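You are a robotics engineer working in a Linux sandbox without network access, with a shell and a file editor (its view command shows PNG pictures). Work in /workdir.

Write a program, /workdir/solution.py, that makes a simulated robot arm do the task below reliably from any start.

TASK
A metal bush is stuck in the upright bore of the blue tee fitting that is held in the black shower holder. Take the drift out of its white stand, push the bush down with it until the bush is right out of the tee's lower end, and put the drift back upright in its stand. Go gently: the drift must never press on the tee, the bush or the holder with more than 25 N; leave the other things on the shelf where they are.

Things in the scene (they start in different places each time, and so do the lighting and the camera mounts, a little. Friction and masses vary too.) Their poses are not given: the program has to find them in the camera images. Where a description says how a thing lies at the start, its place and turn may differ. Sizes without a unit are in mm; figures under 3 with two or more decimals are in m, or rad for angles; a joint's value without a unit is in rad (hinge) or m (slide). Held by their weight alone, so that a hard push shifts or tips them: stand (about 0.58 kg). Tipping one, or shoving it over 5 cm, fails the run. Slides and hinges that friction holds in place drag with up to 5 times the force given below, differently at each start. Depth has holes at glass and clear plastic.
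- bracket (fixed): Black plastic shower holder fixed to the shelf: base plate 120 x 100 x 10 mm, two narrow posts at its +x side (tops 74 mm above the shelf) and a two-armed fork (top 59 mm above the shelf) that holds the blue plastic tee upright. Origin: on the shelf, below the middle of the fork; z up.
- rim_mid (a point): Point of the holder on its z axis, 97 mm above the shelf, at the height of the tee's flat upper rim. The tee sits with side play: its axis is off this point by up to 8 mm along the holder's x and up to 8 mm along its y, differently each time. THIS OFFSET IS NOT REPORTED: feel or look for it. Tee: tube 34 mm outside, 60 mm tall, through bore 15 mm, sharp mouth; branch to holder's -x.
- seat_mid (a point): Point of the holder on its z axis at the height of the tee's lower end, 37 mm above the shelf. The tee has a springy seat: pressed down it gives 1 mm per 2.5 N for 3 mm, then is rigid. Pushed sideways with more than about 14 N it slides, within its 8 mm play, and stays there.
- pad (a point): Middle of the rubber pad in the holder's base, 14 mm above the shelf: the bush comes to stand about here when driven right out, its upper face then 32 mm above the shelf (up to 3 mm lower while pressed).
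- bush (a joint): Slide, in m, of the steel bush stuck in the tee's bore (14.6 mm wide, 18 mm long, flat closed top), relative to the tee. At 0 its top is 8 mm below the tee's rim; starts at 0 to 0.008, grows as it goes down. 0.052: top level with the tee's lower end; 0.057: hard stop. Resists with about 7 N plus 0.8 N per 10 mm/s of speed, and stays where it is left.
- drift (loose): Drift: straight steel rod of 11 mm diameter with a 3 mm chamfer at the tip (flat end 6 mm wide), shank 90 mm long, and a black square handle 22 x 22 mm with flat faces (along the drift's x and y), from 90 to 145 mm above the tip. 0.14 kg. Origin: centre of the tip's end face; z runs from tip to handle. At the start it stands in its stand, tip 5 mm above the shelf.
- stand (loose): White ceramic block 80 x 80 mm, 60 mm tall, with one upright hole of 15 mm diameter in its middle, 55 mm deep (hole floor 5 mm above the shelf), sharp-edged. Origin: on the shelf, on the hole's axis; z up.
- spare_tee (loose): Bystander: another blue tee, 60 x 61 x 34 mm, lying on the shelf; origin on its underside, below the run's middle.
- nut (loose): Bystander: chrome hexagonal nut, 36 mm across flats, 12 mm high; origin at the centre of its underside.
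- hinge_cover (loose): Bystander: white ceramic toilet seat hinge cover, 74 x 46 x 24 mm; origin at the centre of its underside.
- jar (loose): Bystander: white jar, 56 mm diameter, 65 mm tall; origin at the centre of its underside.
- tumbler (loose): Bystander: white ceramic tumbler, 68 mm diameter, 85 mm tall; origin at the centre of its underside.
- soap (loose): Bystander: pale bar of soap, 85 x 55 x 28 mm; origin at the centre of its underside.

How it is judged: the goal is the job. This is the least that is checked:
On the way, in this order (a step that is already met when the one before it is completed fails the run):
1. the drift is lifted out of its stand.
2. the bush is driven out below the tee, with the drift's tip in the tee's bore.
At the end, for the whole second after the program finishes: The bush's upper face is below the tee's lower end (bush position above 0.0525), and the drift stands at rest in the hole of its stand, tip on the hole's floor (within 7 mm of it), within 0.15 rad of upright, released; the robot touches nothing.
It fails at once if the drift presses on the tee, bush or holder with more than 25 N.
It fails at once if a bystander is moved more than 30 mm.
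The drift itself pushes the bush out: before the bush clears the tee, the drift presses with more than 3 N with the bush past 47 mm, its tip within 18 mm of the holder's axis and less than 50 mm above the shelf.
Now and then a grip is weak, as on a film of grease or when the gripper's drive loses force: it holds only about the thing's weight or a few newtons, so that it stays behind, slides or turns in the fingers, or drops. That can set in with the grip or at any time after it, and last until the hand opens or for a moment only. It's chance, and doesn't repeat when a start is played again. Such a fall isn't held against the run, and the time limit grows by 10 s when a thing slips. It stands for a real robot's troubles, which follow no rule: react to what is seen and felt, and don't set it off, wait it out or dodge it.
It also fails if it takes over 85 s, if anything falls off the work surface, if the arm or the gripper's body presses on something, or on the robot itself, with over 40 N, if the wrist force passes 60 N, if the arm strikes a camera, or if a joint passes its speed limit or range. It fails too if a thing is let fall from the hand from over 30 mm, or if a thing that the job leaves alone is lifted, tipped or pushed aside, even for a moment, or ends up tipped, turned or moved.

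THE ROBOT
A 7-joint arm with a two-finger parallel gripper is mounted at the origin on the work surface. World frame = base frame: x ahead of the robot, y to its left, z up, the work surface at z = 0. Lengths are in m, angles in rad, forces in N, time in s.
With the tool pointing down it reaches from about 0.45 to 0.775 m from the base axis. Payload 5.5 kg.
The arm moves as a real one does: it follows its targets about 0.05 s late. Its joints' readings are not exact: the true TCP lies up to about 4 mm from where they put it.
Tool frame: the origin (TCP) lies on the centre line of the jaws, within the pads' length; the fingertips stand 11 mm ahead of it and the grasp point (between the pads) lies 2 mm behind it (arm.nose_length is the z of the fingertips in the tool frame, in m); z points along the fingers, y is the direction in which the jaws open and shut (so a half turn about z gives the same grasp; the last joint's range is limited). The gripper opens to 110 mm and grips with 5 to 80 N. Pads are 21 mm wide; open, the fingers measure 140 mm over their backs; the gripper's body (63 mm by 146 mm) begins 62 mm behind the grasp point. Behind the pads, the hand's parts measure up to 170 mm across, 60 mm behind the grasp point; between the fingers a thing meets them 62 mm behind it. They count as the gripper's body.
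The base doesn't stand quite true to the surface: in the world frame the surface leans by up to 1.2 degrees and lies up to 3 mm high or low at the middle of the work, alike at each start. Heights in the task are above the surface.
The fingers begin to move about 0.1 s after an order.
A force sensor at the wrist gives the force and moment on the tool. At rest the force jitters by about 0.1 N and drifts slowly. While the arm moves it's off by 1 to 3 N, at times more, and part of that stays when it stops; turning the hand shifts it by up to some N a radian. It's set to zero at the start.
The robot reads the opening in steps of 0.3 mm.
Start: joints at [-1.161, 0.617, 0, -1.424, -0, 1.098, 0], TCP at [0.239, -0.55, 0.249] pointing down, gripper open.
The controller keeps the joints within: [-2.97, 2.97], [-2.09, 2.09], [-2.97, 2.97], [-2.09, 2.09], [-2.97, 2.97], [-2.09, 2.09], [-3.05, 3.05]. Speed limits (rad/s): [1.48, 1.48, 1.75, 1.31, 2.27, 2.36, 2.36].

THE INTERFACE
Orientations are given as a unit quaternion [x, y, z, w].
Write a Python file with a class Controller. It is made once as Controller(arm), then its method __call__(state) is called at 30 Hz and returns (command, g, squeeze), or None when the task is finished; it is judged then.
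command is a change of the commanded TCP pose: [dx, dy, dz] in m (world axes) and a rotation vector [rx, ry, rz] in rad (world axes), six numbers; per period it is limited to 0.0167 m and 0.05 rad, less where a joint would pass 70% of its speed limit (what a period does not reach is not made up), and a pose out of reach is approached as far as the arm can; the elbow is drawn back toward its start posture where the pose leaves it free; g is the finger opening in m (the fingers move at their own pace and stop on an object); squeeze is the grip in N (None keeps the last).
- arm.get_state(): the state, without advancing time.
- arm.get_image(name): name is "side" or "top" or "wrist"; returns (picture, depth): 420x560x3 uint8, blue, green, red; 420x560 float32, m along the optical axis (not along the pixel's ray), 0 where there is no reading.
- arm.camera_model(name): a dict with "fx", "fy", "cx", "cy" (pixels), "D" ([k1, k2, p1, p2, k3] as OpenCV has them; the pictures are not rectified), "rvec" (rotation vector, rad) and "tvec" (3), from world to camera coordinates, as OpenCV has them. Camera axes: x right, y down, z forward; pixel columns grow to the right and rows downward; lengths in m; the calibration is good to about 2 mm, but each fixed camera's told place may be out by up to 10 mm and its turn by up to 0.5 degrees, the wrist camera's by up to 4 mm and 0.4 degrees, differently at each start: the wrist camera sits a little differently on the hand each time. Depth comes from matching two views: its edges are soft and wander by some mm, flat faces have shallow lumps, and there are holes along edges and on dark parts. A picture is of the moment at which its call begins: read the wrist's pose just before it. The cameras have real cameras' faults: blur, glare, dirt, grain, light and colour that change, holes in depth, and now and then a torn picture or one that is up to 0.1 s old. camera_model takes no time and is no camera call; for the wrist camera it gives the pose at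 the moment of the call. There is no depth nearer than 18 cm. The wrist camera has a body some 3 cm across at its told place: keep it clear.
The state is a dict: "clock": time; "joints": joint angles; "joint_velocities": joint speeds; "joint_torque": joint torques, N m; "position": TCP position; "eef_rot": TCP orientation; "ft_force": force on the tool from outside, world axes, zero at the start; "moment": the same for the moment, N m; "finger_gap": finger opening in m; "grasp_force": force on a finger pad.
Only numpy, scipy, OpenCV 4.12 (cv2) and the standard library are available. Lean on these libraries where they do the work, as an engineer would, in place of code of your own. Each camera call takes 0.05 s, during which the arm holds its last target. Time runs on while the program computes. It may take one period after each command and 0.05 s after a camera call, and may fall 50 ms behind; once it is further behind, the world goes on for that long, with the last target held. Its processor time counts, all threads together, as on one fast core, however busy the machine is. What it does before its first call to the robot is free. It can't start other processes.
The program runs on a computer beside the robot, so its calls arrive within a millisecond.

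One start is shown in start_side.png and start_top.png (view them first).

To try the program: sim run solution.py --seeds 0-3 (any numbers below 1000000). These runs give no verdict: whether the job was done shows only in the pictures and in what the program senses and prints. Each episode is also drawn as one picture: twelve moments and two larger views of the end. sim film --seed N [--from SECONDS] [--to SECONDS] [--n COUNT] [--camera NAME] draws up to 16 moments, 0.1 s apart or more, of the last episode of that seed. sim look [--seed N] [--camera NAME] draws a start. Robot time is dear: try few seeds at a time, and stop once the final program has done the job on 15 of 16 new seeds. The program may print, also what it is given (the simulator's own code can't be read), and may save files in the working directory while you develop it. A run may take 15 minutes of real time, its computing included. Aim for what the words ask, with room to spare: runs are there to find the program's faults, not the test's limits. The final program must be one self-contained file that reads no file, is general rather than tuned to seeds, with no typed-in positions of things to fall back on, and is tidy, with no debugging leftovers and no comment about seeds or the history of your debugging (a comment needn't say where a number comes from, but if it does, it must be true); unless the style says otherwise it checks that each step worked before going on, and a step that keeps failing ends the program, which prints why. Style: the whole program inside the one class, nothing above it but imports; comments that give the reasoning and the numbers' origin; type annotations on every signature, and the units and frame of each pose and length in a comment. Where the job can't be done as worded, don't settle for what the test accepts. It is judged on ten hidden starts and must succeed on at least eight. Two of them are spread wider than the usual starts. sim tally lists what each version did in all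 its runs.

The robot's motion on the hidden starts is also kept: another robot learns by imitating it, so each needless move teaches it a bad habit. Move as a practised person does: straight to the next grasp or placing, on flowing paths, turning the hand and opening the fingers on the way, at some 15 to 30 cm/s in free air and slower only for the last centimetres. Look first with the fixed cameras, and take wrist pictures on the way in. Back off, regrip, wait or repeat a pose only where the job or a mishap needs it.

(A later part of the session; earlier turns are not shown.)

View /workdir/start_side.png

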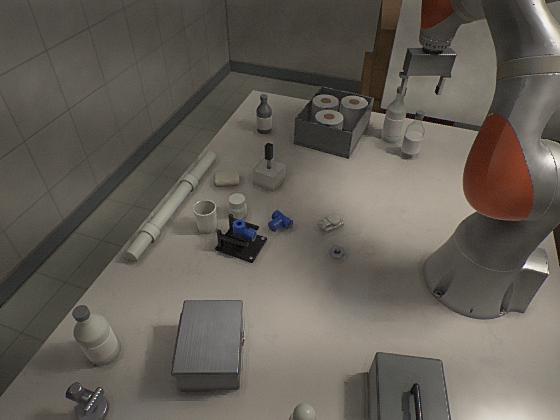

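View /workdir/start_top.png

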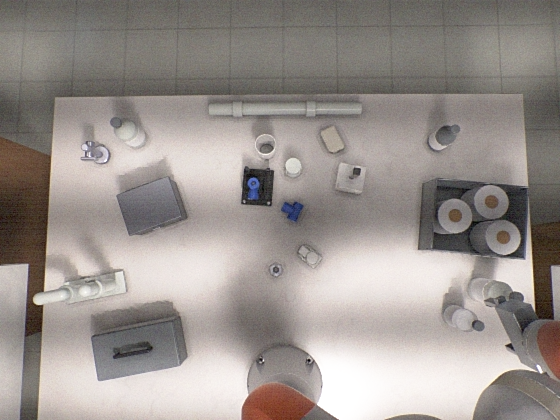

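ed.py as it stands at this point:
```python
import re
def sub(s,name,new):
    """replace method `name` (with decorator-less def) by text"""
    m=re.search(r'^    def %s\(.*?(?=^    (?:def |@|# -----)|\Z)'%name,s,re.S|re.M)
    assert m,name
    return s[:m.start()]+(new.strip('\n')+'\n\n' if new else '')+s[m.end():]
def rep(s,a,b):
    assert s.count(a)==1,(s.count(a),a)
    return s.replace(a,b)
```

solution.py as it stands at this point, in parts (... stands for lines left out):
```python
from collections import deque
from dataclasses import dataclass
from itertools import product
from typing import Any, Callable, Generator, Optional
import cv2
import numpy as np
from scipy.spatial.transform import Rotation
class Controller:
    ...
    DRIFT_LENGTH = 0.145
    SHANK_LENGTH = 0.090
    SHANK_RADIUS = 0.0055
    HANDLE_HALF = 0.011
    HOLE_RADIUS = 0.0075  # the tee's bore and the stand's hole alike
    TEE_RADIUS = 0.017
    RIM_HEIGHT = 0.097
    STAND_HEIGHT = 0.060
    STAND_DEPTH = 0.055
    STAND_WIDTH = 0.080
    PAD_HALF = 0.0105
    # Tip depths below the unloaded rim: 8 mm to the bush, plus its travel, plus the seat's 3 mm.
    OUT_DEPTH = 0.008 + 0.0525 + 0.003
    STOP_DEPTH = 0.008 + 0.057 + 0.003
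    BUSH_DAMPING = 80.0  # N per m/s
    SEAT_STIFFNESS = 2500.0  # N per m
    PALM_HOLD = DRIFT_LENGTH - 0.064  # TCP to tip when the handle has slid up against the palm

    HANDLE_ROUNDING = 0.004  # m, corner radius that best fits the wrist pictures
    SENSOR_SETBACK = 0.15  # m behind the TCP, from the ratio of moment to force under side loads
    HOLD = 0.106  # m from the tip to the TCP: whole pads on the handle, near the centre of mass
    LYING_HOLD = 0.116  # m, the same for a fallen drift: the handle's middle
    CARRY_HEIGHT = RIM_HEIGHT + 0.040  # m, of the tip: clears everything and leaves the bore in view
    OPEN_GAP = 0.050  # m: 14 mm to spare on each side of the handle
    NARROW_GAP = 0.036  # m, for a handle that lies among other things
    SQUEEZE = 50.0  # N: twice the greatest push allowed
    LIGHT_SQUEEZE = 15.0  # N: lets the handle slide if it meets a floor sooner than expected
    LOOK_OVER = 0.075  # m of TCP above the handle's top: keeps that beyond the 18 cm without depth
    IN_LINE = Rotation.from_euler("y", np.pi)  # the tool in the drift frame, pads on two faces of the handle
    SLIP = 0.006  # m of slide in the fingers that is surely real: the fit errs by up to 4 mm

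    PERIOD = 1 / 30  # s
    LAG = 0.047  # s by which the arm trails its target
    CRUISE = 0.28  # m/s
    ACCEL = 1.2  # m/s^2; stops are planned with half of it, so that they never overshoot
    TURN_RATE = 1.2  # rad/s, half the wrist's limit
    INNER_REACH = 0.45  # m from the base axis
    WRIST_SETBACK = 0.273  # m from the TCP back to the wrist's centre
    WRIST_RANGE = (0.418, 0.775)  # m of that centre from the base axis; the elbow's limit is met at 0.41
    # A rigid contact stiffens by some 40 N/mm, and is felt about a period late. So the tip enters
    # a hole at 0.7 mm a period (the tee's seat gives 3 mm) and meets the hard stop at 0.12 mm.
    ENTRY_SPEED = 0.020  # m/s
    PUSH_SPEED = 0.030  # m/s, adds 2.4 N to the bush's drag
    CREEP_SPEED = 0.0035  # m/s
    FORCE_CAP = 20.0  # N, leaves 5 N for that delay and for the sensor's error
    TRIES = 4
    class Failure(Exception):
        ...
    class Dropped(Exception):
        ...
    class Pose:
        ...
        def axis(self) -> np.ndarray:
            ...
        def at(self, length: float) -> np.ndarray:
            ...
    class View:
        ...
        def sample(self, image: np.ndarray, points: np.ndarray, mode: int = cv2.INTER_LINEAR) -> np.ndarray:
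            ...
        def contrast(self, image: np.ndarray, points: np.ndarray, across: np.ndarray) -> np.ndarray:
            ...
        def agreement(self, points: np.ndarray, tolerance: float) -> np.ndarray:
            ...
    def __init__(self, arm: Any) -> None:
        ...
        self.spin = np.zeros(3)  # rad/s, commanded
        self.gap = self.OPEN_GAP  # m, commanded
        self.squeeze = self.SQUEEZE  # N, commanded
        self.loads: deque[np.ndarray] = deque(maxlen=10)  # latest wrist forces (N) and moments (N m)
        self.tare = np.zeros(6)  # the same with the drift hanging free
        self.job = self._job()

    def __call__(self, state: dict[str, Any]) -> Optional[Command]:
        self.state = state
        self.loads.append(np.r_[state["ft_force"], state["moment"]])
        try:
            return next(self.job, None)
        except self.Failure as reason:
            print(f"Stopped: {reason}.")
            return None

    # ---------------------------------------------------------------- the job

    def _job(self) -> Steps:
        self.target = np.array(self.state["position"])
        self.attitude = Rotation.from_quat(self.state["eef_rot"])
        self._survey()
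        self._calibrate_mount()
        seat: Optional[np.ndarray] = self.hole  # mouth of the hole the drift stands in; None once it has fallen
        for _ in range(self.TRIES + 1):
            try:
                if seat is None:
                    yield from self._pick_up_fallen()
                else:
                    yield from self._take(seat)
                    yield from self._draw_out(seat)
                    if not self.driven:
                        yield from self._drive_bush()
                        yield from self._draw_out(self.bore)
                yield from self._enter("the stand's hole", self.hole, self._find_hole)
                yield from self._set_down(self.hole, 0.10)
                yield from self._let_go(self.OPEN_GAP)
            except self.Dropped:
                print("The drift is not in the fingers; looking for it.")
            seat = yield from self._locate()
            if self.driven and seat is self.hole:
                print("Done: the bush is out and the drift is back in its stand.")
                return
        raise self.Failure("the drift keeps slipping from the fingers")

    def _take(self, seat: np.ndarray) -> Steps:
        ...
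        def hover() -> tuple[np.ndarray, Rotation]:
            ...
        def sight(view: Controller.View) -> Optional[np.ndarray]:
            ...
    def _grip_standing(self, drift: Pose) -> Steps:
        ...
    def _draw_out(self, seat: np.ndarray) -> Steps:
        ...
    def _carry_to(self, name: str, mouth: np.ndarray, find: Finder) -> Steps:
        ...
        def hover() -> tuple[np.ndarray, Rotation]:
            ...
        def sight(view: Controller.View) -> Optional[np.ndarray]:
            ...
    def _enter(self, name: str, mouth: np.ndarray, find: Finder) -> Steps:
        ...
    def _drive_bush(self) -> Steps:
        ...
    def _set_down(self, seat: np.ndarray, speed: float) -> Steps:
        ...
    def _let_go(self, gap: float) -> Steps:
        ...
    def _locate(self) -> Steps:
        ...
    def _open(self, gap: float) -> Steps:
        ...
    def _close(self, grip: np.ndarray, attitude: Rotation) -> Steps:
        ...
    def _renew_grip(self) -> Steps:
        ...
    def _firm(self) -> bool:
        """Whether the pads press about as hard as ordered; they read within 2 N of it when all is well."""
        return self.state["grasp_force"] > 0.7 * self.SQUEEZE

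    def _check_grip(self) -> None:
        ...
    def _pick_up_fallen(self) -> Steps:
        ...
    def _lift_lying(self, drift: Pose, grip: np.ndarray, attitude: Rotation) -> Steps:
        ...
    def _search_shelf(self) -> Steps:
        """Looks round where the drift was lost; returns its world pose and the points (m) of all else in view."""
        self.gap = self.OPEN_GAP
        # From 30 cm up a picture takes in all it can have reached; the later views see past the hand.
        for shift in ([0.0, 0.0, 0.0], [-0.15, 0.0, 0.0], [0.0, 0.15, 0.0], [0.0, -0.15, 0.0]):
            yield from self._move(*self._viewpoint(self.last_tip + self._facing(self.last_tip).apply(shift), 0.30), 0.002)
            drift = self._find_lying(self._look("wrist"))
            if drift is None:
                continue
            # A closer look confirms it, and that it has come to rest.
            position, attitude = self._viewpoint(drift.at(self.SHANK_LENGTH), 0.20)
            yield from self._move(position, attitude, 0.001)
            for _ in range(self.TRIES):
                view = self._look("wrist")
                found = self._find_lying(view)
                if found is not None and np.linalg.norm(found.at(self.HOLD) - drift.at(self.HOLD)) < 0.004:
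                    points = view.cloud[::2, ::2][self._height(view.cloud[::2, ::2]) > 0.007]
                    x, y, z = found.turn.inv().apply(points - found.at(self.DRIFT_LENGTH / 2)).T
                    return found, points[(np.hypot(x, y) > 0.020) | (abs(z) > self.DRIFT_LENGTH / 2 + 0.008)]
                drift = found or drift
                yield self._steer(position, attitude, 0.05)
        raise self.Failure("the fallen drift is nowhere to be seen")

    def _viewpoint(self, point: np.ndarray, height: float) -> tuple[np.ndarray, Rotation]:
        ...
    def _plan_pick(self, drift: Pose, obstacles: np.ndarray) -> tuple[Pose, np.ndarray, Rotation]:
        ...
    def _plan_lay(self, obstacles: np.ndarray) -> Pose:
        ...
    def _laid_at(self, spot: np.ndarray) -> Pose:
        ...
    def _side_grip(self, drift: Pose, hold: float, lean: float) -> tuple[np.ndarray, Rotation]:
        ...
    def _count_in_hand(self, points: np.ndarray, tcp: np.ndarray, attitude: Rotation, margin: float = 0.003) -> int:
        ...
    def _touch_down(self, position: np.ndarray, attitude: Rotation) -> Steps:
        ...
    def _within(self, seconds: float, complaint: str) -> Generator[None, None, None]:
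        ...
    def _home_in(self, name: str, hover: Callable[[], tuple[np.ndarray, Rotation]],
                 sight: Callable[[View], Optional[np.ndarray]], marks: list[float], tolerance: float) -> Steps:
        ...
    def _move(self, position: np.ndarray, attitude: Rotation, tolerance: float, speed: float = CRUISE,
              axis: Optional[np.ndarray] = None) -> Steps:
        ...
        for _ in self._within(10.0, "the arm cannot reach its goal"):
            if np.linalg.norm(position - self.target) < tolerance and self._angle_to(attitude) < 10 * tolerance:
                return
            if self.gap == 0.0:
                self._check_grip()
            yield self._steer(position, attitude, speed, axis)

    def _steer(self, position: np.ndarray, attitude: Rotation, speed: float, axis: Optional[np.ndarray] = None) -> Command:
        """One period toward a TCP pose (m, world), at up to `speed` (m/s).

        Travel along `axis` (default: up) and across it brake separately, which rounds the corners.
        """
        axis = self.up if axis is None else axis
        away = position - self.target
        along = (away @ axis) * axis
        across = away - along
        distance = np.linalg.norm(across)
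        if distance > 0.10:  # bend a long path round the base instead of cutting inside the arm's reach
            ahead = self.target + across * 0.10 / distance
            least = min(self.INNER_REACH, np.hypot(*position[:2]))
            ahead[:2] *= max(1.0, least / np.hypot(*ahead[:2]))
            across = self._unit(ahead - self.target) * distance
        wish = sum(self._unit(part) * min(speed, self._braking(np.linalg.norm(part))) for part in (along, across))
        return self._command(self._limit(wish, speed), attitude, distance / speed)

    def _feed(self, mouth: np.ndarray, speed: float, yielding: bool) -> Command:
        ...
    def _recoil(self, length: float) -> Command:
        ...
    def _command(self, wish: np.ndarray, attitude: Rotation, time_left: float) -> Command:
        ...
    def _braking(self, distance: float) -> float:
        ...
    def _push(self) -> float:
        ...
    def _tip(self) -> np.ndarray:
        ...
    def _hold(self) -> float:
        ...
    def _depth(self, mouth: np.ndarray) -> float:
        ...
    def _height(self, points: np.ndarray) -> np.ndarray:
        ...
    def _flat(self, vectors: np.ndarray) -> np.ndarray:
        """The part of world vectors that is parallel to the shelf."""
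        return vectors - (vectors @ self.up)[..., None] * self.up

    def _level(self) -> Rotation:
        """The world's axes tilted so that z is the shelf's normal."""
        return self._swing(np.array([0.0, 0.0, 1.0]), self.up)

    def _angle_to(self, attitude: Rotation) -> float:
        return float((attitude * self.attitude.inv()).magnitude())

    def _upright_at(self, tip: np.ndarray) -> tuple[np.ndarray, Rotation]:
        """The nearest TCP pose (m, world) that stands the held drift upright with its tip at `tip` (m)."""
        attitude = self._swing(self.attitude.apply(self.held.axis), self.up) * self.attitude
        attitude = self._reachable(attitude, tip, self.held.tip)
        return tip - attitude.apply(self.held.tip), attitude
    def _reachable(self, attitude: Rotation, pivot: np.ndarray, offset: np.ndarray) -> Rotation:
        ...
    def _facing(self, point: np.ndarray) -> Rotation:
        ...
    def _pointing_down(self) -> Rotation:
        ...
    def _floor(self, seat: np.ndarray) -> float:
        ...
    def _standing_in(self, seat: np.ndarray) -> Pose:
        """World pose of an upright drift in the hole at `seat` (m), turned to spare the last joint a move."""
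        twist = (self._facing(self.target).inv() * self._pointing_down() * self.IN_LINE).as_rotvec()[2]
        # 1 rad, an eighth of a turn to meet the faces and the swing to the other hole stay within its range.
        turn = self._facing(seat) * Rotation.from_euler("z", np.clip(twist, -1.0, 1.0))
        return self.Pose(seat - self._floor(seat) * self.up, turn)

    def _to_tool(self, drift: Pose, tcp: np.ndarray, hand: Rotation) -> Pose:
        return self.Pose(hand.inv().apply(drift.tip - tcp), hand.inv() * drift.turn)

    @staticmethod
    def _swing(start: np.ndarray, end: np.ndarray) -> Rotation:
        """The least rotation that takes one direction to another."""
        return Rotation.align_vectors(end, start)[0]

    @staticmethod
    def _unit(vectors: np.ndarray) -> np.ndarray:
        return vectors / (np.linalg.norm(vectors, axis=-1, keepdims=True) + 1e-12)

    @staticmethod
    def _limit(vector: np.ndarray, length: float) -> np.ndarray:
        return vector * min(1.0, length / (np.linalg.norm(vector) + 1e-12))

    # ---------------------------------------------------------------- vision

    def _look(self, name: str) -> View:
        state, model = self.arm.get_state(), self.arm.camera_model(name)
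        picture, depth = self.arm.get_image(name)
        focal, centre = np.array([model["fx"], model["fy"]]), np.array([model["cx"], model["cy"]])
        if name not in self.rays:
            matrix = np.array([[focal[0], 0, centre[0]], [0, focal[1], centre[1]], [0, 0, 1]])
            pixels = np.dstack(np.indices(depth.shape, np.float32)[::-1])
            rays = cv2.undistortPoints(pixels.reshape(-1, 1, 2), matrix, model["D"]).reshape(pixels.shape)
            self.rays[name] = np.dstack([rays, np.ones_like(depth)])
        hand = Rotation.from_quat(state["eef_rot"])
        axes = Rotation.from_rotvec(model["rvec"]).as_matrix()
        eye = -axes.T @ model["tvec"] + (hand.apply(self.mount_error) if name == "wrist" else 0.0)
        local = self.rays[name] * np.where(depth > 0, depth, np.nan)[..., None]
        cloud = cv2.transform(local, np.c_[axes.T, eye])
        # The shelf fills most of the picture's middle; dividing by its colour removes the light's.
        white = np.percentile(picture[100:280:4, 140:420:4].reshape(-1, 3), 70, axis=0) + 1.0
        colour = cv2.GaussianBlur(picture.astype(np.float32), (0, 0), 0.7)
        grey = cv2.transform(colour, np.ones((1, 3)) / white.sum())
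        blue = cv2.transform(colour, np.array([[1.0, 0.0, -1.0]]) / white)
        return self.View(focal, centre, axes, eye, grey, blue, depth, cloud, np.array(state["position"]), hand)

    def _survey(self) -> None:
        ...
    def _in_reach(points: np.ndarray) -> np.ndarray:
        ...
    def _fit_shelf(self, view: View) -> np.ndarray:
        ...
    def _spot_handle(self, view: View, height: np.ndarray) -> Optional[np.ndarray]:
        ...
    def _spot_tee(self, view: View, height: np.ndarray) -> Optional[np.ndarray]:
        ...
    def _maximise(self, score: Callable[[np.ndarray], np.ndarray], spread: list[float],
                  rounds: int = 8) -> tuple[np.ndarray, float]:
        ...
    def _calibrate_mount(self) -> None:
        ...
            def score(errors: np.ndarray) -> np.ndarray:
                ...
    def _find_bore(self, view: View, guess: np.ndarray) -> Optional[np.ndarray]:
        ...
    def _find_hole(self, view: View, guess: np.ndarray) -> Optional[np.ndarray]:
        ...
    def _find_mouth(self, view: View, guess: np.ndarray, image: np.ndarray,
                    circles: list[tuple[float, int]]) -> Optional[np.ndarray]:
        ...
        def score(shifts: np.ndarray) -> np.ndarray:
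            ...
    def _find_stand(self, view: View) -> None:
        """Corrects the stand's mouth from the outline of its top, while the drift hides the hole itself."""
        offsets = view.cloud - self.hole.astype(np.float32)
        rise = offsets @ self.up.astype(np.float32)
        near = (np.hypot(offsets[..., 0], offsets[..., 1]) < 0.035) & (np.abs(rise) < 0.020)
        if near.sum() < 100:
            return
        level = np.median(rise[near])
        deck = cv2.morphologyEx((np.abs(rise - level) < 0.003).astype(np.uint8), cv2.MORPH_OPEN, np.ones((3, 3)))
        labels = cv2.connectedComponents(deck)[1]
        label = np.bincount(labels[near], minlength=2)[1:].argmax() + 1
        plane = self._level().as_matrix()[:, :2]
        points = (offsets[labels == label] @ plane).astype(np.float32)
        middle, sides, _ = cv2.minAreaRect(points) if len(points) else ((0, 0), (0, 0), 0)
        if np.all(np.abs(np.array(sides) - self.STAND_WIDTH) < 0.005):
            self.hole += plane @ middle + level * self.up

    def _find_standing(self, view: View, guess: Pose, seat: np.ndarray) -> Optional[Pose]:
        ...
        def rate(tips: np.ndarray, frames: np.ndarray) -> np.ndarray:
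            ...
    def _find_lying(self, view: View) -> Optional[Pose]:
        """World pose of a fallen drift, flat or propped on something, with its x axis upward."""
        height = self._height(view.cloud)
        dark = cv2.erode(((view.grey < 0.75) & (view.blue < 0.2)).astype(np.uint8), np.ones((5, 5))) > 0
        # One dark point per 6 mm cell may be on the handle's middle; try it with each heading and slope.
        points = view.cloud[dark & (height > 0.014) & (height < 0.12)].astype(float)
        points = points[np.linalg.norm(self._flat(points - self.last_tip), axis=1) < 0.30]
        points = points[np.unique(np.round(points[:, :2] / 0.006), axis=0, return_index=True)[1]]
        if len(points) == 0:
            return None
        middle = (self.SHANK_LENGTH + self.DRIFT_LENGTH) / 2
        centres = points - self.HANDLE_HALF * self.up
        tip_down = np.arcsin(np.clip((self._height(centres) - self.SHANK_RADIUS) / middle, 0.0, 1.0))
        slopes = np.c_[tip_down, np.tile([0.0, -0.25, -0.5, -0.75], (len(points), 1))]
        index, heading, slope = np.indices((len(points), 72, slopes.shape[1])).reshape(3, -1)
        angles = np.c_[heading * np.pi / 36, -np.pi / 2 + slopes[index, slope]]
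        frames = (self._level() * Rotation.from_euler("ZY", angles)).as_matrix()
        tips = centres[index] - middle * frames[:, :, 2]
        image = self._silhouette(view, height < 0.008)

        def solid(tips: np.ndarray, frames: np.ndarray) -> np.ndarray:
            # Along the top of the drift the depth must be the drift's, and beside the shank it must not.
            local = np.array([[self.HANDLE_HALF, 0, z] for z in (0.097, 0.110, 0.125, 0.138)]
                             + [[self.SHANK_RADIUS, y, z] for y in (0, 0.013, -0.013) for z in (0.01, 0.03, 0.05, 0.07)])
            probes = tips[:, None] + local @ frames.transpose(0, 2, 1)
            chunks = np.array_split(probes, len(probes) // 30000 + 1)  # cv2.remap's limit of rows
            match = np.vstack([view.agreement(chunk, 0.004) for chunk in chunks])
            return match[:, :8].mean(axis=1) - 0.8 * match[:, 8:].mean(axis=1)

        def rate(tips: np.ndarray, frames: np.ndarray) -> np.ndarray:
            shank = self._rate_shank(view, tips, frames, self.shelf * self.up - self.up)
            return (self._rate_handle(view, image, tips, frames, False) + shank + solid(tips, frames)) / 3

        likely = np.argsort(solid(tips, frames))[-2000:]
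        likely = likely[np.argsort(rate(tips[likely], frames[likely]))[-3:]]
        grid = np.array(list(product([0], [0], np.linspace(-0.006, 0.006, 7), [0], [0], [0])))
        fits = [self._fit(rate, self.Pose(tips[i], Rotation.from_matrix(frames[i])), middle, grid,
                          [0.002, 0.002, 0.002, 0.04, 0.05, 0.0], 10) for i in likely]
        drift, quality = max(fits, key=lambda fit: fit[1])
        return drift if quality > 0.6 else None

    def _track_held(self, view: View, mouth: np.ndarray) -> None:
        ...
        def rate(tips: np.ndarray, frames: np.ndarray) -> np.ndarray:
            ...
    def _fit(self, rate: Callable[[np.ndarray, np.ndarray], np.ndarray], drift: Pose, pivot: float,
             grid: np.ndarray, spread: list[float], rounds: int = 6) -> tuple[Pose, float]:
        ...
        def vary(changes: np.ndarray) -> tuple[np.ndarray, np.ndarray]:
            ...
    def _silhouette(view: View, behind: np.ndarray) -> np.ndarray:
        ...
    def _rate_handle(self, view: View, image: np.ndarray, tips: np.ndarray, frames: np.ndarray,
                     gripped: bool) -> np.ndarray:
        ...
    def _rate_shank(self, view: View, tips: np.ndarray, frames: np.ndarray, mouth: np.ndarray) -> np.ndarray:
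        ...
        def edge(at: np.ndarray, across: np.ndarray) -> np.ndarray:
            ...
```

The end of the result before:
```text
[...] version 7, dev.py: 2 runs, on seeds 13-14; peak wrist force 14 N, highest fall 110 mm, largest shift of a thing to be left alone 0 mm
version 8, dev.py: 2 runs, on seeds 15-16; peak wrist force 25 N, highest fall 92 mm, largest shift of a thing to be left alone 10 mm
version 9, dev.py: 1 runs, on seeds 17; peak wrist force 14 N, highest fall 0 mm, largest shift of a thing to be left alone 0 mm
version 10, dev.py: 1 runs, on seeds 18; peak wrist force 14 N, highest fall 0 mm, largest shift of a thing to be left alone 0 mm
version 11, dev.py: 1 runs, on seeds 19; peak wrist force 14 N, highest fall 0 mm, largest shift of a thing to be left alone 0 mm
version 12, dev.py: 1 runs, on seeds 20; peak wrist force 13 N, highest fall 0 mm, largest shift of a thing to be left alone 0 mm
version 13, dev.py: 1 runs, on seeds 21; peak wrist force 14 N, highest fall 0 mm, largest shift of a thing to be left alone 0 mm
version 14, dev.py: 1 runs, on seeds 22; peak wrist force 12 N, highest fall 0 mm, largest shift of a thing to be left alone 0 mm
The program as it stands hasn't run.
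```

```bash
cd /workdir && cp solution.py sol_before_tidy.py && cat > e11.py <<'EOF'
from ed import *
s=open('solution.py').read()
s=rep(s,"""            yield from self._move(*self._viewpoint(self.last_tip + self._facing(self.last_tip).apply(shift), 0.30), 0.002)
""","""            spot = self.last_tip + self._facing(self.last_tip).apply(shift)
            yield from self._move(*self._viewpoint(spot, 0.30), 0.002)
""")
s=rep(s,"""    def _steer(self, position: np.ndarray, attitude: Rotation, speed: float, axis: Optional[np.ndarray] = None) -> Command:
""","""    def _steer(self, position: np.ndarray, attitude: Rotation, speed: float,
               axis: Optional[np.ndarray] = None) -> Command:
""")
s=rep(s,"""            local = np.array([[self.HANDLE_HALF, 0, z] for z in (0.097, 0.110, 0.125, 0.138)]
                             + [[self.SHANK_RADIUS, y, z] for y in (0, 0.013, -0.013) for z in (0.01, 0.03, 0.05, 0.07)])
            probes = tips[:, None] + local @ frames.transpose(0, 2, 1)
""","""            handle = [[self.HANDLE_HALF, 0, z] for z in (0.097, 0.110, 0.125, 0.138)]  # m, drift frame
            shank = [[self.SHANK_RADIUS, y, z] for y in (0, 0.013, -0.013) for z in (0.01, 0.03, 0.05, 0.07)]
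            probes = tips[:, None] + np.array(handle + shank) @ frames.transpose(0, 2, 1)
""")
s=rep(s,"""            shank = self._rate_shank(view, tips, frames, self.shelf * self.up - self.up)
""","""            shank = self._rate_shank(view, tips, frames, -self.up)  # no hole hides it: a mouth 1 m below the base
""")
s=rep(s,"""    def _angle_to(self, attitude: Rotation) -> float:
""","""    def _angle_to(self, attitude: Rotation) -> float:
        \"\"\"Angle (rad) from the commanded orientation to `attitude` (tool to world).\"\"\"
""")
s=rep(s,"""    def _to_tool(self, drift: Pose, tcp: np.ndarray, hand: Rotation) -> Pose:
""","""    def _to_tool(self, drift: Pose, tcp: np.ndarray, hand: Rotation) -> Pose:
        \"\"\"The world pose `drift` in the tool frame of a hand at `tcp` (m, world), turned by `hand`.\"\"\"
""")
s=rep(s,"""    def _look(self, name: str) -> View:
""","""    def _look(self, name: str) -> View:
        \"\"\"Takes a picture with the camera `name` and places its pixels in the world (m).\"\"\"
""")
s=rep(s,"""    def _job(self) -> Steps:
""","""    def _job(self) -> Steps:
        \"\"\"The whole task. After a drop it goes on from wherever the drift is found.\"\"\"
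""")
s=rep(s,"""    def __call__(self, state: dict[str, Any]) -> Optional[Command]:
""","""    def __call__(self, state: dict[str, Any]) -> Optional[Command]:
        \"\"\"The command for this period, or None when the job is done or has been given up.\"\"\"
""")
s=rep(s,"stops are planned with half of it, so that they never overshoot","stops are planned with half of it, which leaves room for the lag")
s=rep(s,"""    PALM_HOLD = DRIFT_LENGTH - 0.064  # TCP to tip when the handle has slid up against the palm
""","""    PALM_HOLD = DRIFT_LENGTH - 0.064  # TCP to tip with the handle against the palm, 62 + 2 mm behind the TCP
""")
s=rep(s,"""Whether the pads press about as hard as ordered; they read within 2 N of it when all is well.""","""Whether the pads press about as hard as ordered; a failing drive leaves less than half of it.""")
s=rep(s,"""        middle, sides, _ = cv2.minAreaRect(points) if len(points) else ((0, 0), (0, 0), 0)
        if np.all""","""        if len(points) == 0:
            return
        middle, sides, _ = cv2.minAreaRect(points)
        if np.all""")
s=rep(s,"""    def _unit(vectors: np.ndarray) -> np.ndarray:
""","""    def _unit(vectors: np.ndarray) -> np.ndarray:
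        \"\"\"`vectors` scaled to length 1; zero stays zero.\"\"\"
""")
s=rep(s,"""    def _limit(vector: np.ndarray, length: float) -> np.ndarray:
""","""    def _limit(vector: np.ndarray, length: float) -> np.ndarray:
        \"\"\"`vector`, shortened to `length` (in its own unit) if it is longer.\"\"\"
""")
s=rep(s,"a failing drive leaves less than half of it","they do not when the gripper's drive loses force")
open('solution.py','w').write(s)
EOF
python3 e11.py && awk 'length>120{print FILENAME": "FNR}' solution.py; python3 -c "import solution"; cat fault.py; cat devtail.py
```

```bash
cd /workdir && ls; sim --help 2>&1 | head -30
```

```text

_Dev=Controller
class Controller(_Dev):
    n=0;on=False;done=False
    def _find_lying(s,v):
        r=super()._find_lying(v);s.note('lying',r and(r.at(.116)*1e3,r.axis*100,r.turn.as_matrix()[:,0]*100),'q %.2f'%s.q);return r
    def __call__(s,st):
        if s.on and MODE in('grease',): st=dict(st,grasp_force=50. if st['grasp_force']>1 else 0.)
        return super().__call__(st)
    def tamper(s,c):
        w=s.where();d,g,q=c
        if s.done: return c
        f=np.linalg.norm(s._flat(s._tip()-s.hole))/np.linalg.norm(s._flat(s.bore-s.hole))
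        go={'drop':'_drive_bush/_enter/_carry' in w and f>ARG,'dropback':w.startswith('_enter/_carry') and f<ARG,
            'weak':w=='_drive_bush' and s._depth(s.bore)>ARG,'grease':w=='_drive_bush' and s._depth(s.bore)>ARG,
            'lift':w=='_draw_out' and s._depth(s.hole)<ARG and not s.driven,'liftbore':w=='_draw_out' and s._depth(s.bore)<ARG and s.driven,
            'slide':'_drive_bush/_enter/_carry' in w and f>ARG,'dropbore':w=='_drive_bush' and s._depth(s.bore)>ARG}[MODE]
        if go and not s.on: s.on=True;s.note('FAULT',MODE)
        if not s.on: return c
        s.n+=1
        if MODE in('drop','dropback','dropbore'):
            if s.n>(8 if MODE!='dropbore' else 20): s.done=True
            return d,.03,q
        if MODE in('slide','liftbore'):
            if s.n>=2: s.done=True
            return d,.0225,q
        if g>0: s.done=True;s.on=False;return c
        return d,g,5.

import pickle as _pk, time as _tm, sys as _sys
np.set_printoptions(suppress=True,linewidth=200,precision=1)
_Base=Controller
class _Arm:
    def __init__(s,arm,c): s.a=arm;s.c=c;s.nose_length=arm.nose_length
    def get_state(s): s.st=s.a.get_state();return s.st
    def camera_model(s,n): s.m=s.a.camera_model(n);return s.m
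    def get_image(s,n):
        im,dp=s.a.get_image(n);s.c.pics.append((n+':'+s.c.where(),s.st,s.m,im,dp));return im,dp
class Controller(_Base):
    def __init__(s,arm):
        s.pics=[];s.log=[];s.last='';s.ev=[];super().__init__(_Arm(arm,s));s.raw=arm;s.q=0
    def where(s):
        g=s.job;n=[]
        while g is not None and hasattr(g,'gi_code'): n.append(g.gi_code.co_name);g=g.gi_yieldfrom
        return '/'.join(n[1:])
    def note(s,*a): s.ev.append('%.2f '%s.state['clock']+' '.join(str(x) for x in a))
    def _track_held(s,v,*a):
        r=super()._track_held(v,*a);s.note('held',s.held.tip*1e3,'hold %.1f q %.2f'%(s._hold()*1e3,s.q));return r
    def _find_mouth(s,*a):
        r=super()._find_mouth(*a);s.note('mouth',r is not None and r*1e3,'q %.2f'%s.q);return r
    def _find_standing(s,*a):
        r=super()._find_standing(*a);s.note('standing',r and(r.at(.145)*1e3,(r.axis-s.up)*1e3,round(float(np.degrees(r.turn.as_euler('zyx')[0])))),s.hole*1e3,'q %.2f'%s.q);return r
    def _fit(s,*a):
        r=super()._fit(*a);s.q=r[1];return r
    def _maximise(s,*a):
        r=super()._maximise(*a);s.q=r[1];return r
    def _recoil(s,l):
        s.note('recoil push %.1f depth bore %.1f hole %.1f'%(s._push(),s._depth(s.bore)*1e3,s._depth(s.hole)*1e3));return super()._recoil(l)
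    def tamper(s,c): return c
    def __call__(s,st):
        try: c=super().__call__(st)
        except Exception:
            import traceback;traceback.print_exc(file=_sys.stdout);c=None
        w=s.where()
        if w!=s.last: s.note('>',w);s.last=w
        s.log.append((w,st,s.target.copy(),s._push(),s._depth(s.bore),s._depth(s.hole),c))
        if c is None or len(s.log)%150==0:
            if not hasattr(s,'fn'): s.fn='data/run_%03d_%03d.pkl'%(abs(s.pics[0][2]['tvec'][0])*1e5%1000,abs(s.pics[0][2]['tvec'][1])*1e5%1000)
        if c is None:
            P=[l[3] for l in s.log if l[0]=='_drive_bush']
            print(s.fn,'push median %.1f max %.1f'%(np.median(P),max(P)) if P else '','pics',len(s.pics))
            if VERBOSE: print('\n'.join(s.ev))
            else: print('; '.join(e for e in s.ev if 'recoil' in e))
            _pk.dump((s.log,s.pics,s.ev,dict(up=s.up,shelf=s.shelf,mount_error=s.mount_error,bore=s.bore,hole=s.hole)),open(s.fn,'wb'))
            return None
        return s.tamper(c)
```

```text
cap.py
cap2.py
data
dev.py
devtail.py
e1.py
e10.py
e11.py
e2.py
e3.py
e4.py
e5.py
e6.py
e7.py
e8.py
e9.py
ed.py
f.sh
fault.py
gf.py
lg.py
mk.sh
off.py
per.py
pics
proto.py
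pv.py
pv2.py
s.png
sol_before_tidy.py
solution.py
start_side.png
start_top.png
t.png
t1.py
t10.py
t11.py
t2.py
t3.py
t4.py
t5.py
t6.py
t7.py
t8.py
t9.py
v.py
w.png
usage: sim [-h] {run,look,film,tally} ...

positional arguments:
  {run,look,film,tally}

options:
  -h, --help            show this help message and exit
```

```bash
cd /workdir && sim film --seed 16 --from 0 --to 45 --n 16 --camera top; sim film --seed 12 --from 0 --to 54 --n 16 --camera top; sim film --seed 15 --from 0 --to 20 --n 16 --camera top
```

```text
picture: /workdir/pics/part_0_16.png
picture: /workdir/pics/part_1_12.png
picture: /workdir/pics/part_2_15.png
```

View /workdir/pics/part_1_12.png

View /workdir/pics/part_0_16.png

View /workdir/pics/part_2_15.png

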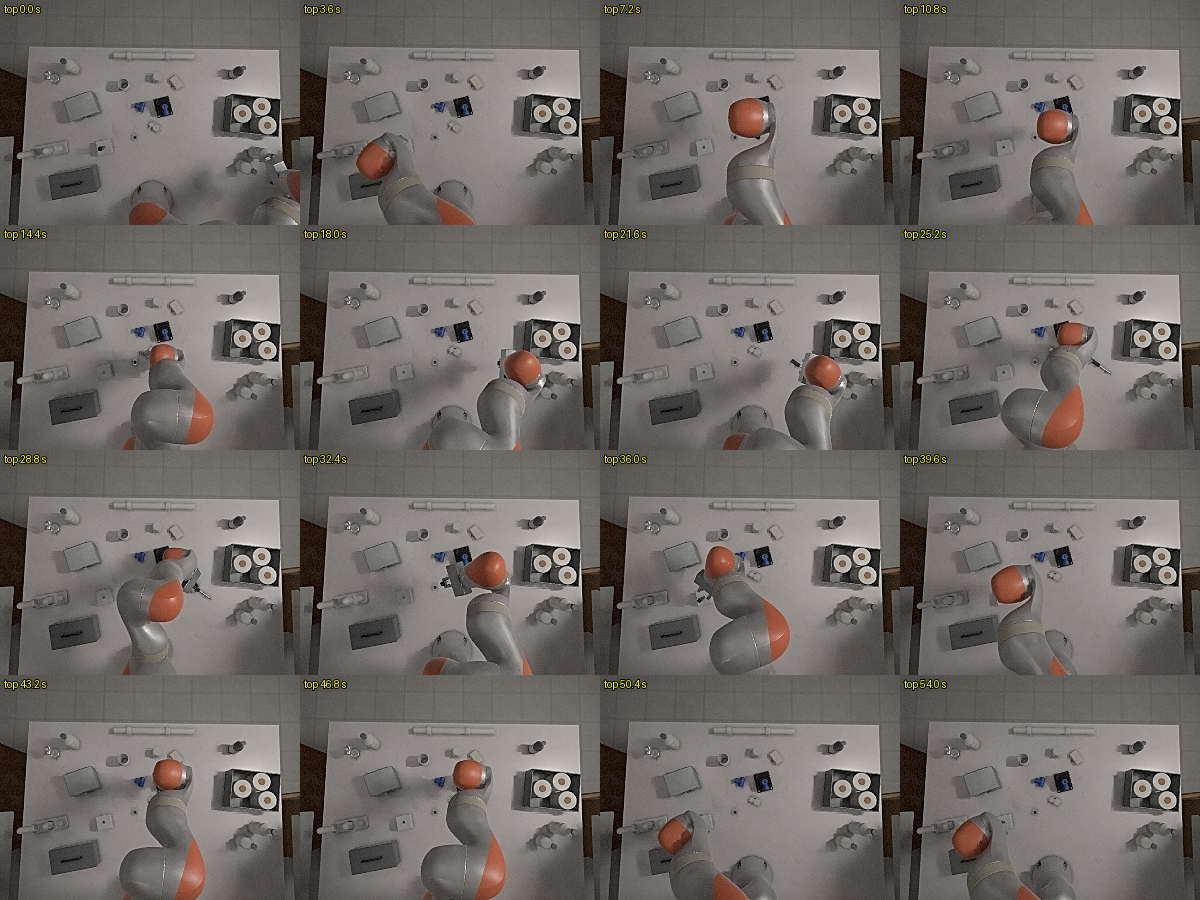

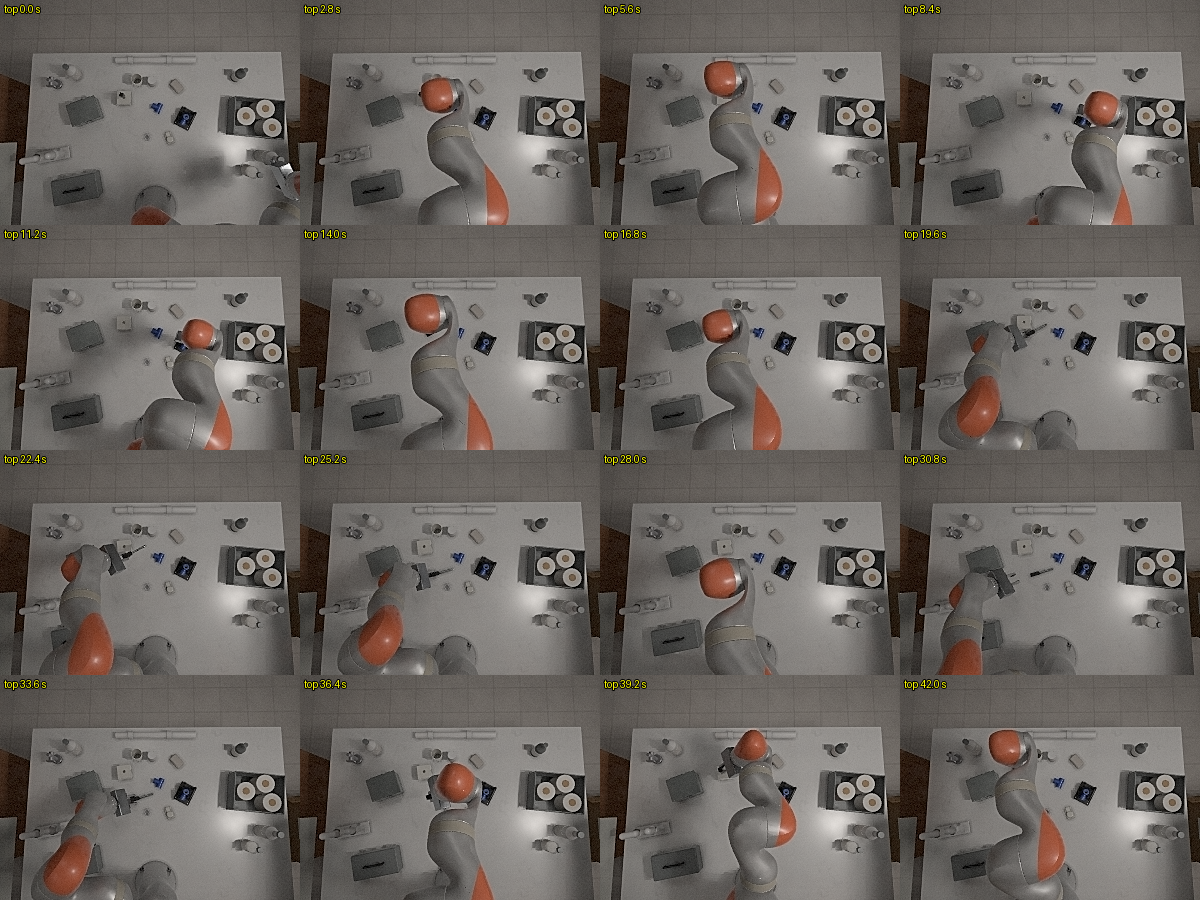

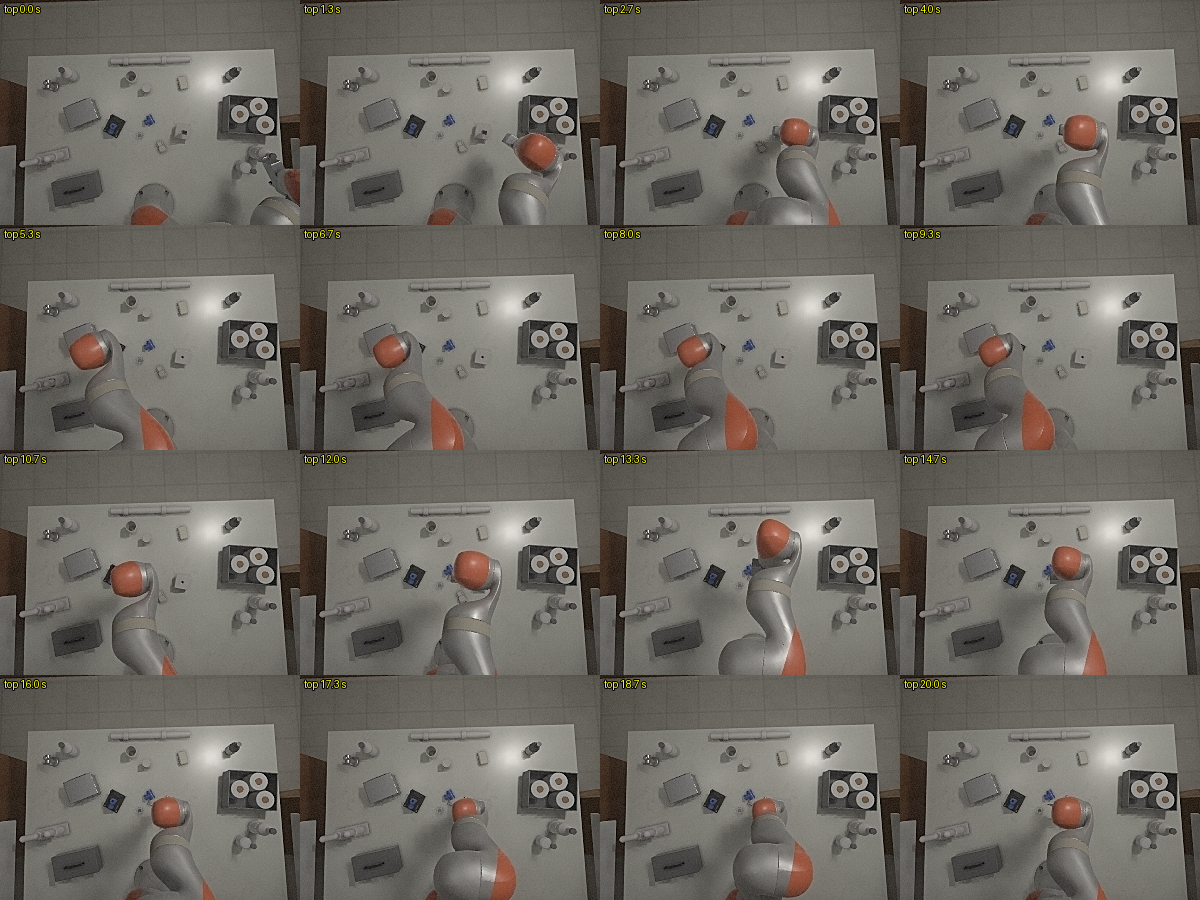

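```bash
cd /workdir && . f.sh; f dropback 0.6 15 | cut -c1-200 | tail -120; sim tally | tail -2
```

```text
seed 15: ran (38.88 s, 1.19 s of it while the program computed)
  peaks (forces smoothed over 0.04 s; joint_speed as a share of its limit): {'wrist_N': 12.74, 'joint_speed': 0.71}
  printed:
    The drift is not in the fingers; looking for it.
    Done: the bush is out and the drift is back in its stand.
    data/run_562_873.pkl push median 8.5 max 12.4 pics 19
    0.00 > _take/_home_in
    1.25 standing (array([ 432.3, -179.9,  147.5]), array([  2.4, -20.4,  -0.6]), -8) [ 430.3 -177.8   57.7] q 0.77
    1.70 standing (array([ 430.7, -181.2,  146.6]), array([ 16.8, -16.7,  -0.8]), -13) [ 428.2 -178.1   56.8] q 0.47
    1.88 standing (array([ 430.2, -181. ,  146.8]), array([ 17.4, -15.5,  -0.8]), -10) [ 428.1 -177.8   56.8] q 0.73
    1.88 > _take/_grip_standing
    2.77 > _take/_grip_standing/_close
    3.00 > _draw_out
    3.50 held [ -2.1  -0.2 106.5] hold 106.5 q 0.59
    3.50 > _drive_bush/_enter/_carry_to/_home_in
    5.05 held [ -2.   -0.3 106.5] hold 106.5 q 0.64
    5.05 mouth [473.6 224.8  99.4] q 0.76
    5.27 held [ -1.9   0.1 106.5] hold 106.5 q 0.78
    5.27 mouth [473.7 224.7  99.7] q 0.72
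    5.27 > _drive_bush/_enter
    6.28 > _drive_bush
    9.45 recoil push 12.4 depth bore 68.0 hole 31.8
    9.48 > _draw_out
    10.05 held [ -2.    0.2 106.5] hold 106.5 q 0.67
    10.05 > _enter/_carry_to/_home_in
    10.80 FAULT dropback
    11.30 > _pick_up_fallen/_search_shelf/_move
    12.07 lying (array([ 392.9, -100. ,   14.6]), array([ 58.4, -78.8, -19.7]), array([ 11.2, -16.2,  98. ])) q 0.71
    13.46 lying (array([394.6, -99. ,  16.3]), array([ 59.8, -77.7, -19.7]), array([ 11.2, -16.3,  98. ])) q 0.73
    13.46 > _pick_up_fallen/_lift_lying/_move
    15.74 > _pick_up_fallen/_lift_lying/_touch_down
    17.91 recoil push 0.1 depth bore 174.9 hole 138.7
    17.94 > _pick_up_fallen/_lift_lying/_close
    18.14 > _pick_up_fallen/_lift_lying/_move
    19.14 > _pick_up_fallen/_move
    21.24 > _pick_up_fallen/_touch_down
    22.27 recoil push 16.4 depth bore 84.1 hole 47.9
    22.31 > _pick_up_fallen/_let_go/_open
    22.51 > _pick_up_fallen/_let_go
    22.84 > _pick_up_fallen/_search_shelf/_move
    24.44 lying (array([ 583.9, -122.1,    6.9]), array([-22.2, -97.5,  -0.4]), array([  1.4,  -0.7, 100. ])) q 0.84
    25.51 lying (array([ 585. , -121.7,    7.2]), array([-22.5, -97.4,  -0.1]), array([  1.4,  -0.5, 100. ])) q 0.83
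    25.51 > _pick_up_fallen/_lift_lying/_move
    28.46 > _pick_up_fallen/_lift_lying/_touch_down
    30.59 recoil push 0.1 depth bore 163.4 hole 127.2
    30.62 > _pick_up_fallen/_lift_lying/_close
    30.82 > _pick_up_fallen/_lift_lying/_move
    31.82 > _pick_up_fallen/_move
    33.79 > _enter/_carry_to/_home_in
    33.83 held [-79.5  -1.1  85.5] hold 116.7 q 0.67
    33.83 mouth [ 420.8 -185.1   57. ] q 0.87
    33.98 held [-79.5  -1.2  85.5] hold 116.7 q 0.67
    33.98 mouth [ 423.5 -185.7   57.3] q 0.88
    34.12 held [-79.4  -1.1  85.6] hold 116.7 q 0.67
    34.12 mouth [ 428.  -183.8   57.2] q 0.88
    34.27 held [-79.4  -1.1  85.6] hold 116.7 q 0.64
    34.27 mouth [ 428.3 -183.7   56.8] q 0.89
    34.27 > _enter
    35.52 > _set_down
    36.23 recoil push 13.7 depth bore 89.1 hole 53.0
    36.26 > _let_go/_open
    36.42 > _let_go
    36.76 > _locate/_move
    37.52 standing (array([ 433.5, -187.9,  146.3]), array([ 43.7, -37.1,  -2.9]), 66) [ 427.4 -179.9   56.6] q 0.82
    37.52 > 
1 run
version 15, dev.py: 1 runs, on seeds 15; peak wrist force 13 N, highest fall 87 mm, largest shift of a thing to be left alone 2 mm
The program as it stands hasn't run.
```

```bash
cd /workdir && . f.sh; f weak 0.015 23 | cut -c1-160 | tail -70; f dropbore 0.004 24 | cut -c1-160 | tail -70; sim tally | tail -3
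```

```text
seed 23: ran (18.75 s)
  peaks (forces smoothed over 0.04 s; joint_speed as a share of its limit): {'wrist_N': 13.22, 'joint_speed': 0.58}
  printed:
    The drift slips in the fingers; gripping it anew.
    Done: the bush is out and the drift is back in its stand.
    data/run_595_500.pkl push median 11.8 max 15.3 pics 13
    0.00 > _take/_home_in
    1.62 standing (array([ 561.5, -139.4,  145.9]), array([  9. , -14.3,  -0.5]), -43) [ 558.2 -138.3   56.3] q 0.48
    2.07 standing (array([ 559.1, -134.4,  146.3]), array([ 1.8, 23.2,  0.1]), -61) [ 557.7 -137.8   56.4] q 0.70
    2.28 standing (array([ 558.2, -134. ,  146.3]), array([ 5.8, 30.5,  0. ]), -59) [ 557.6 -137.7   56.7] q 0.78
    2.28 > _take/_grip_standing
    3.17 > _take/_grip_standing/_close
    3.43 > _draw_out
    3.93 held [ -1.6  -0.5 106.5] hold 106.5 q 0.62
    3.93 > _drive_bush/_enter/_carry_to/_home_in
    5.12 held [ -1.8  -0.1 106.5] hold 106.5 q 0.66
    5.12 mouth [677.1 147.2  96.4] q 0.63
    5.37 held [ -1.7  -0.4 106.5] hold 106.5 q 0.74
    5.37 mouth [677.2 147.1  97.1] q 0.53
    5.37 > _drive_bush/_enter
    6.38 > _drive_bush
    6.72 FAULT weak
    6.88 recoil push 11.2 depth bore 19.3 hole -17.3
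    6.88 > _drive_bush/_renew_grip
    6.92 > _drive_bush/_renew_grip/_open
    7.08 > _drive_bush/_renew_grip/_close
    7.32 > _drive_bush
    12.28 recoil push 15.3 depth bore 74.1 hole 37.6
    12.32 > _draw_out
    12.88 held [ -1.9  -0.5 100.5] hold 100.5 q 0.68
    12.88 > _enter/_carry_to/_home_in
    14.03 held [ -1.7  -0.4 100.5] hold 100.5 q 0.76
    14.03 mouth [ 556.2 -138.6   56.6] q 0.77
    14.28 held [ -1.7  -0.2 100.5] hold 100.5 q 0.72
    14.28 mouth [ 556.9 -138.    56.9] q 0.79
    14.28 > _enter
    15.53 > _set_down
    16.50 recoil push 8.4 depth bore 92.0 hole 55.7
    16.53 > _let_go/_open
    16.70 > _let_go
    17.03 > _locate/_move
    17.40 standing (array([ 564.4, -135.1,  146.2]), array([48. , 24. , -1.5]), -62) [ 557.  -137.6   56.6] q 0.70
    17.40 > 
1 run
    13.50 lying (array([440.4, -79.7,  12.8]), array([-98.8, -15.1,   2.9]), array([ 3.1, -1.3, 99.9])) q 0.74
    13.50 > _pick_up_fallen/_lift_lying/_move
    15.64 > _pick_up_fallen/_lift_lying/_touch_down
    17.81 recoil push -0.6 depth bore 185.8 hole 149.5
    17.84 > _pick_up_fallen/_lift_lying/_close
    18.04 > _pick_up_fallen/_lift_lying/_move
    19.04 > _pick_up_fallen/_move
    22.34 > _pick_up_fallen/_touch_down
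    23.01 recoil push 14.4 depth bore 84.9 hole 48.6
    23.04 > _pick_up_fallen/_let_go/_open
    23.24 > _pick_up_fallen/_let_go
    23.57 > _pick_up_fallen/_search_shelf/_move
    25.14 lying (array([ 351.1, -295.4,    9.7]), array([66.6, 74.6,  1. ]), array([  0.6,  -1.9, 100. ])) q 0.81
    26.56 lying (array([ 351.4, -295.8,    9.2]), array([66.7, 74.5,  1.6]), array([  0.2,  -2.3, 100. ])) q 0.82
    26.56 > _pick_up_fallen/_lift_lying/_move
    29.89 > _pick_up_fallen/_lift_lying/_touch_down
    32.02 recoil push 0.1 depth bore -8.2 hole -44.5
    32.06 > _pick_up_fallen/_lift_lying/_close
    32.26 > _pick_up_fallen/_lift_lying/_move
    33.26 > _pick_up_fallen/_move
    36.56 > _enter/_carry_to/_home_in
    36.59 held [-83.9   0.2  91.3] hold 123.6 q 0.69
    36.59 mouth [626.2 158.6  64. ] q 0.89
    36.77 held [-83.6   0.1  91.6] hold 123.6 q 0.63
    36.77 mouth [626.  158.4  64.4] q 0.87
    36.77 > _enter
    37.99 > _set_down
    39.06 recoil push 6.9 depth bore 92.0 hole 56.7
    39.09 > _let_go/_open
    39.26 > _let_go
    39.59 > _locate/_move
    40.39 standing (array([629.3, 161.9, 152.2]), array([24.8, 40.3, -0.6]), -79) [625.8 156.6  63.4] q 0.84
    40.39 > _take/_home_in
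    40.48 standing (array([629.5, 161.7, 152.3]), array([27.7, 39.9, -0.7]), -79) [625.7 156.7  63.4] q 0.85
    40.62 standing (array([629.2, 161.6, 152.4]), array([16.6, 34.8, -0.3]), -78) [626.1 156.7  63.5] q 0.85
    40.77 standing (array([629.3, 161.6, 152.3]), array([25.1, 39.4, -0.6]), -77) [626.1 157.   63.5] q 0.85
    40.77 > _take/_grip_standing
    41.66 > _take/_grip_standing/_close
    41.92 > _draw_out
    42.42 held [  0.5   0.2 106.5] hold 106.5 q 0.69
    42.42 > _drive_bush/_enter/_carry_to/_home_in
    43.61 held [ -0.6   0.5 106.5] hold 106.5 q 0.84
    43.61 mouth [ 568.1 -152.3   95.2] q 0.70
    43.83 held [ -0.5   0.4 106.5] hold 106.5 q 0.75
    43.83 mouth [ 567.1 -157.3   94.2] q 0.74
    43.98 held [ -0.6   0.1 106.5] hold 106.5 q 0.80
    43.98 mouth [ 567.8 -154.7   94.9] q 0.71
    44.12 held [ -0.5   0.4 106.5] hold 106.5 q 0.77
    44.12 mouth [ 568.7 -151.8   95.1] q 0.62
    44.12 > _drive_bush/_enter
    45.11 > _drive_bush
    48.58 recoil push 16.1 depth bore 69.1 hole 32.8
    48.61 > _draw_out
    49.17 held [ -0.6   0.6 106.5] hold 106.5 q 0.72
    49.17 > _enter/_carry_to/_home_in
    50.36 held [ -0.5   0.2 106.5] hold 106.5 q 0.77
    50.36 mouth False q 0.77
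    50.61 held [ -0.5   0.4 106.5] hold 106.5 q 0.76
    50.61 mouth [625.9 156.5  63.5] q 0.69
    50.76 held [ -0.5   0.5 106.5] hold 106.5 q 0.77
    50.76 mouth [625.7 156.8  63.6] q 0.83
    50.76 > _enter
    51.98 > _set_down
    53.08 recoil push 10.9 depth bore 93.2 hole 57.0
    53.11 > _let_go/_open
    53.27 > _let_go
    53.61 > _locate/_move
    53.94 standing (array([632.1, 160.9, 152.1]), array([43.7, 39.7, -1.4]), -76) [626.  156.9  63.4] q 0.84
    53.94 > 
1 run
version 16, dev.py: 1 runs, on seeds 23; peak wrist force 13 N, highest fall 0 mm, largest shift of a thing to be left alone 0 mm
version 17, dev.py: 1 runs, on seeds 24; peak wrist force 22 N, highest fall 60 mm, largest shift of a thing to be left alone 5 mm
The program as it stands hasn't run.
```

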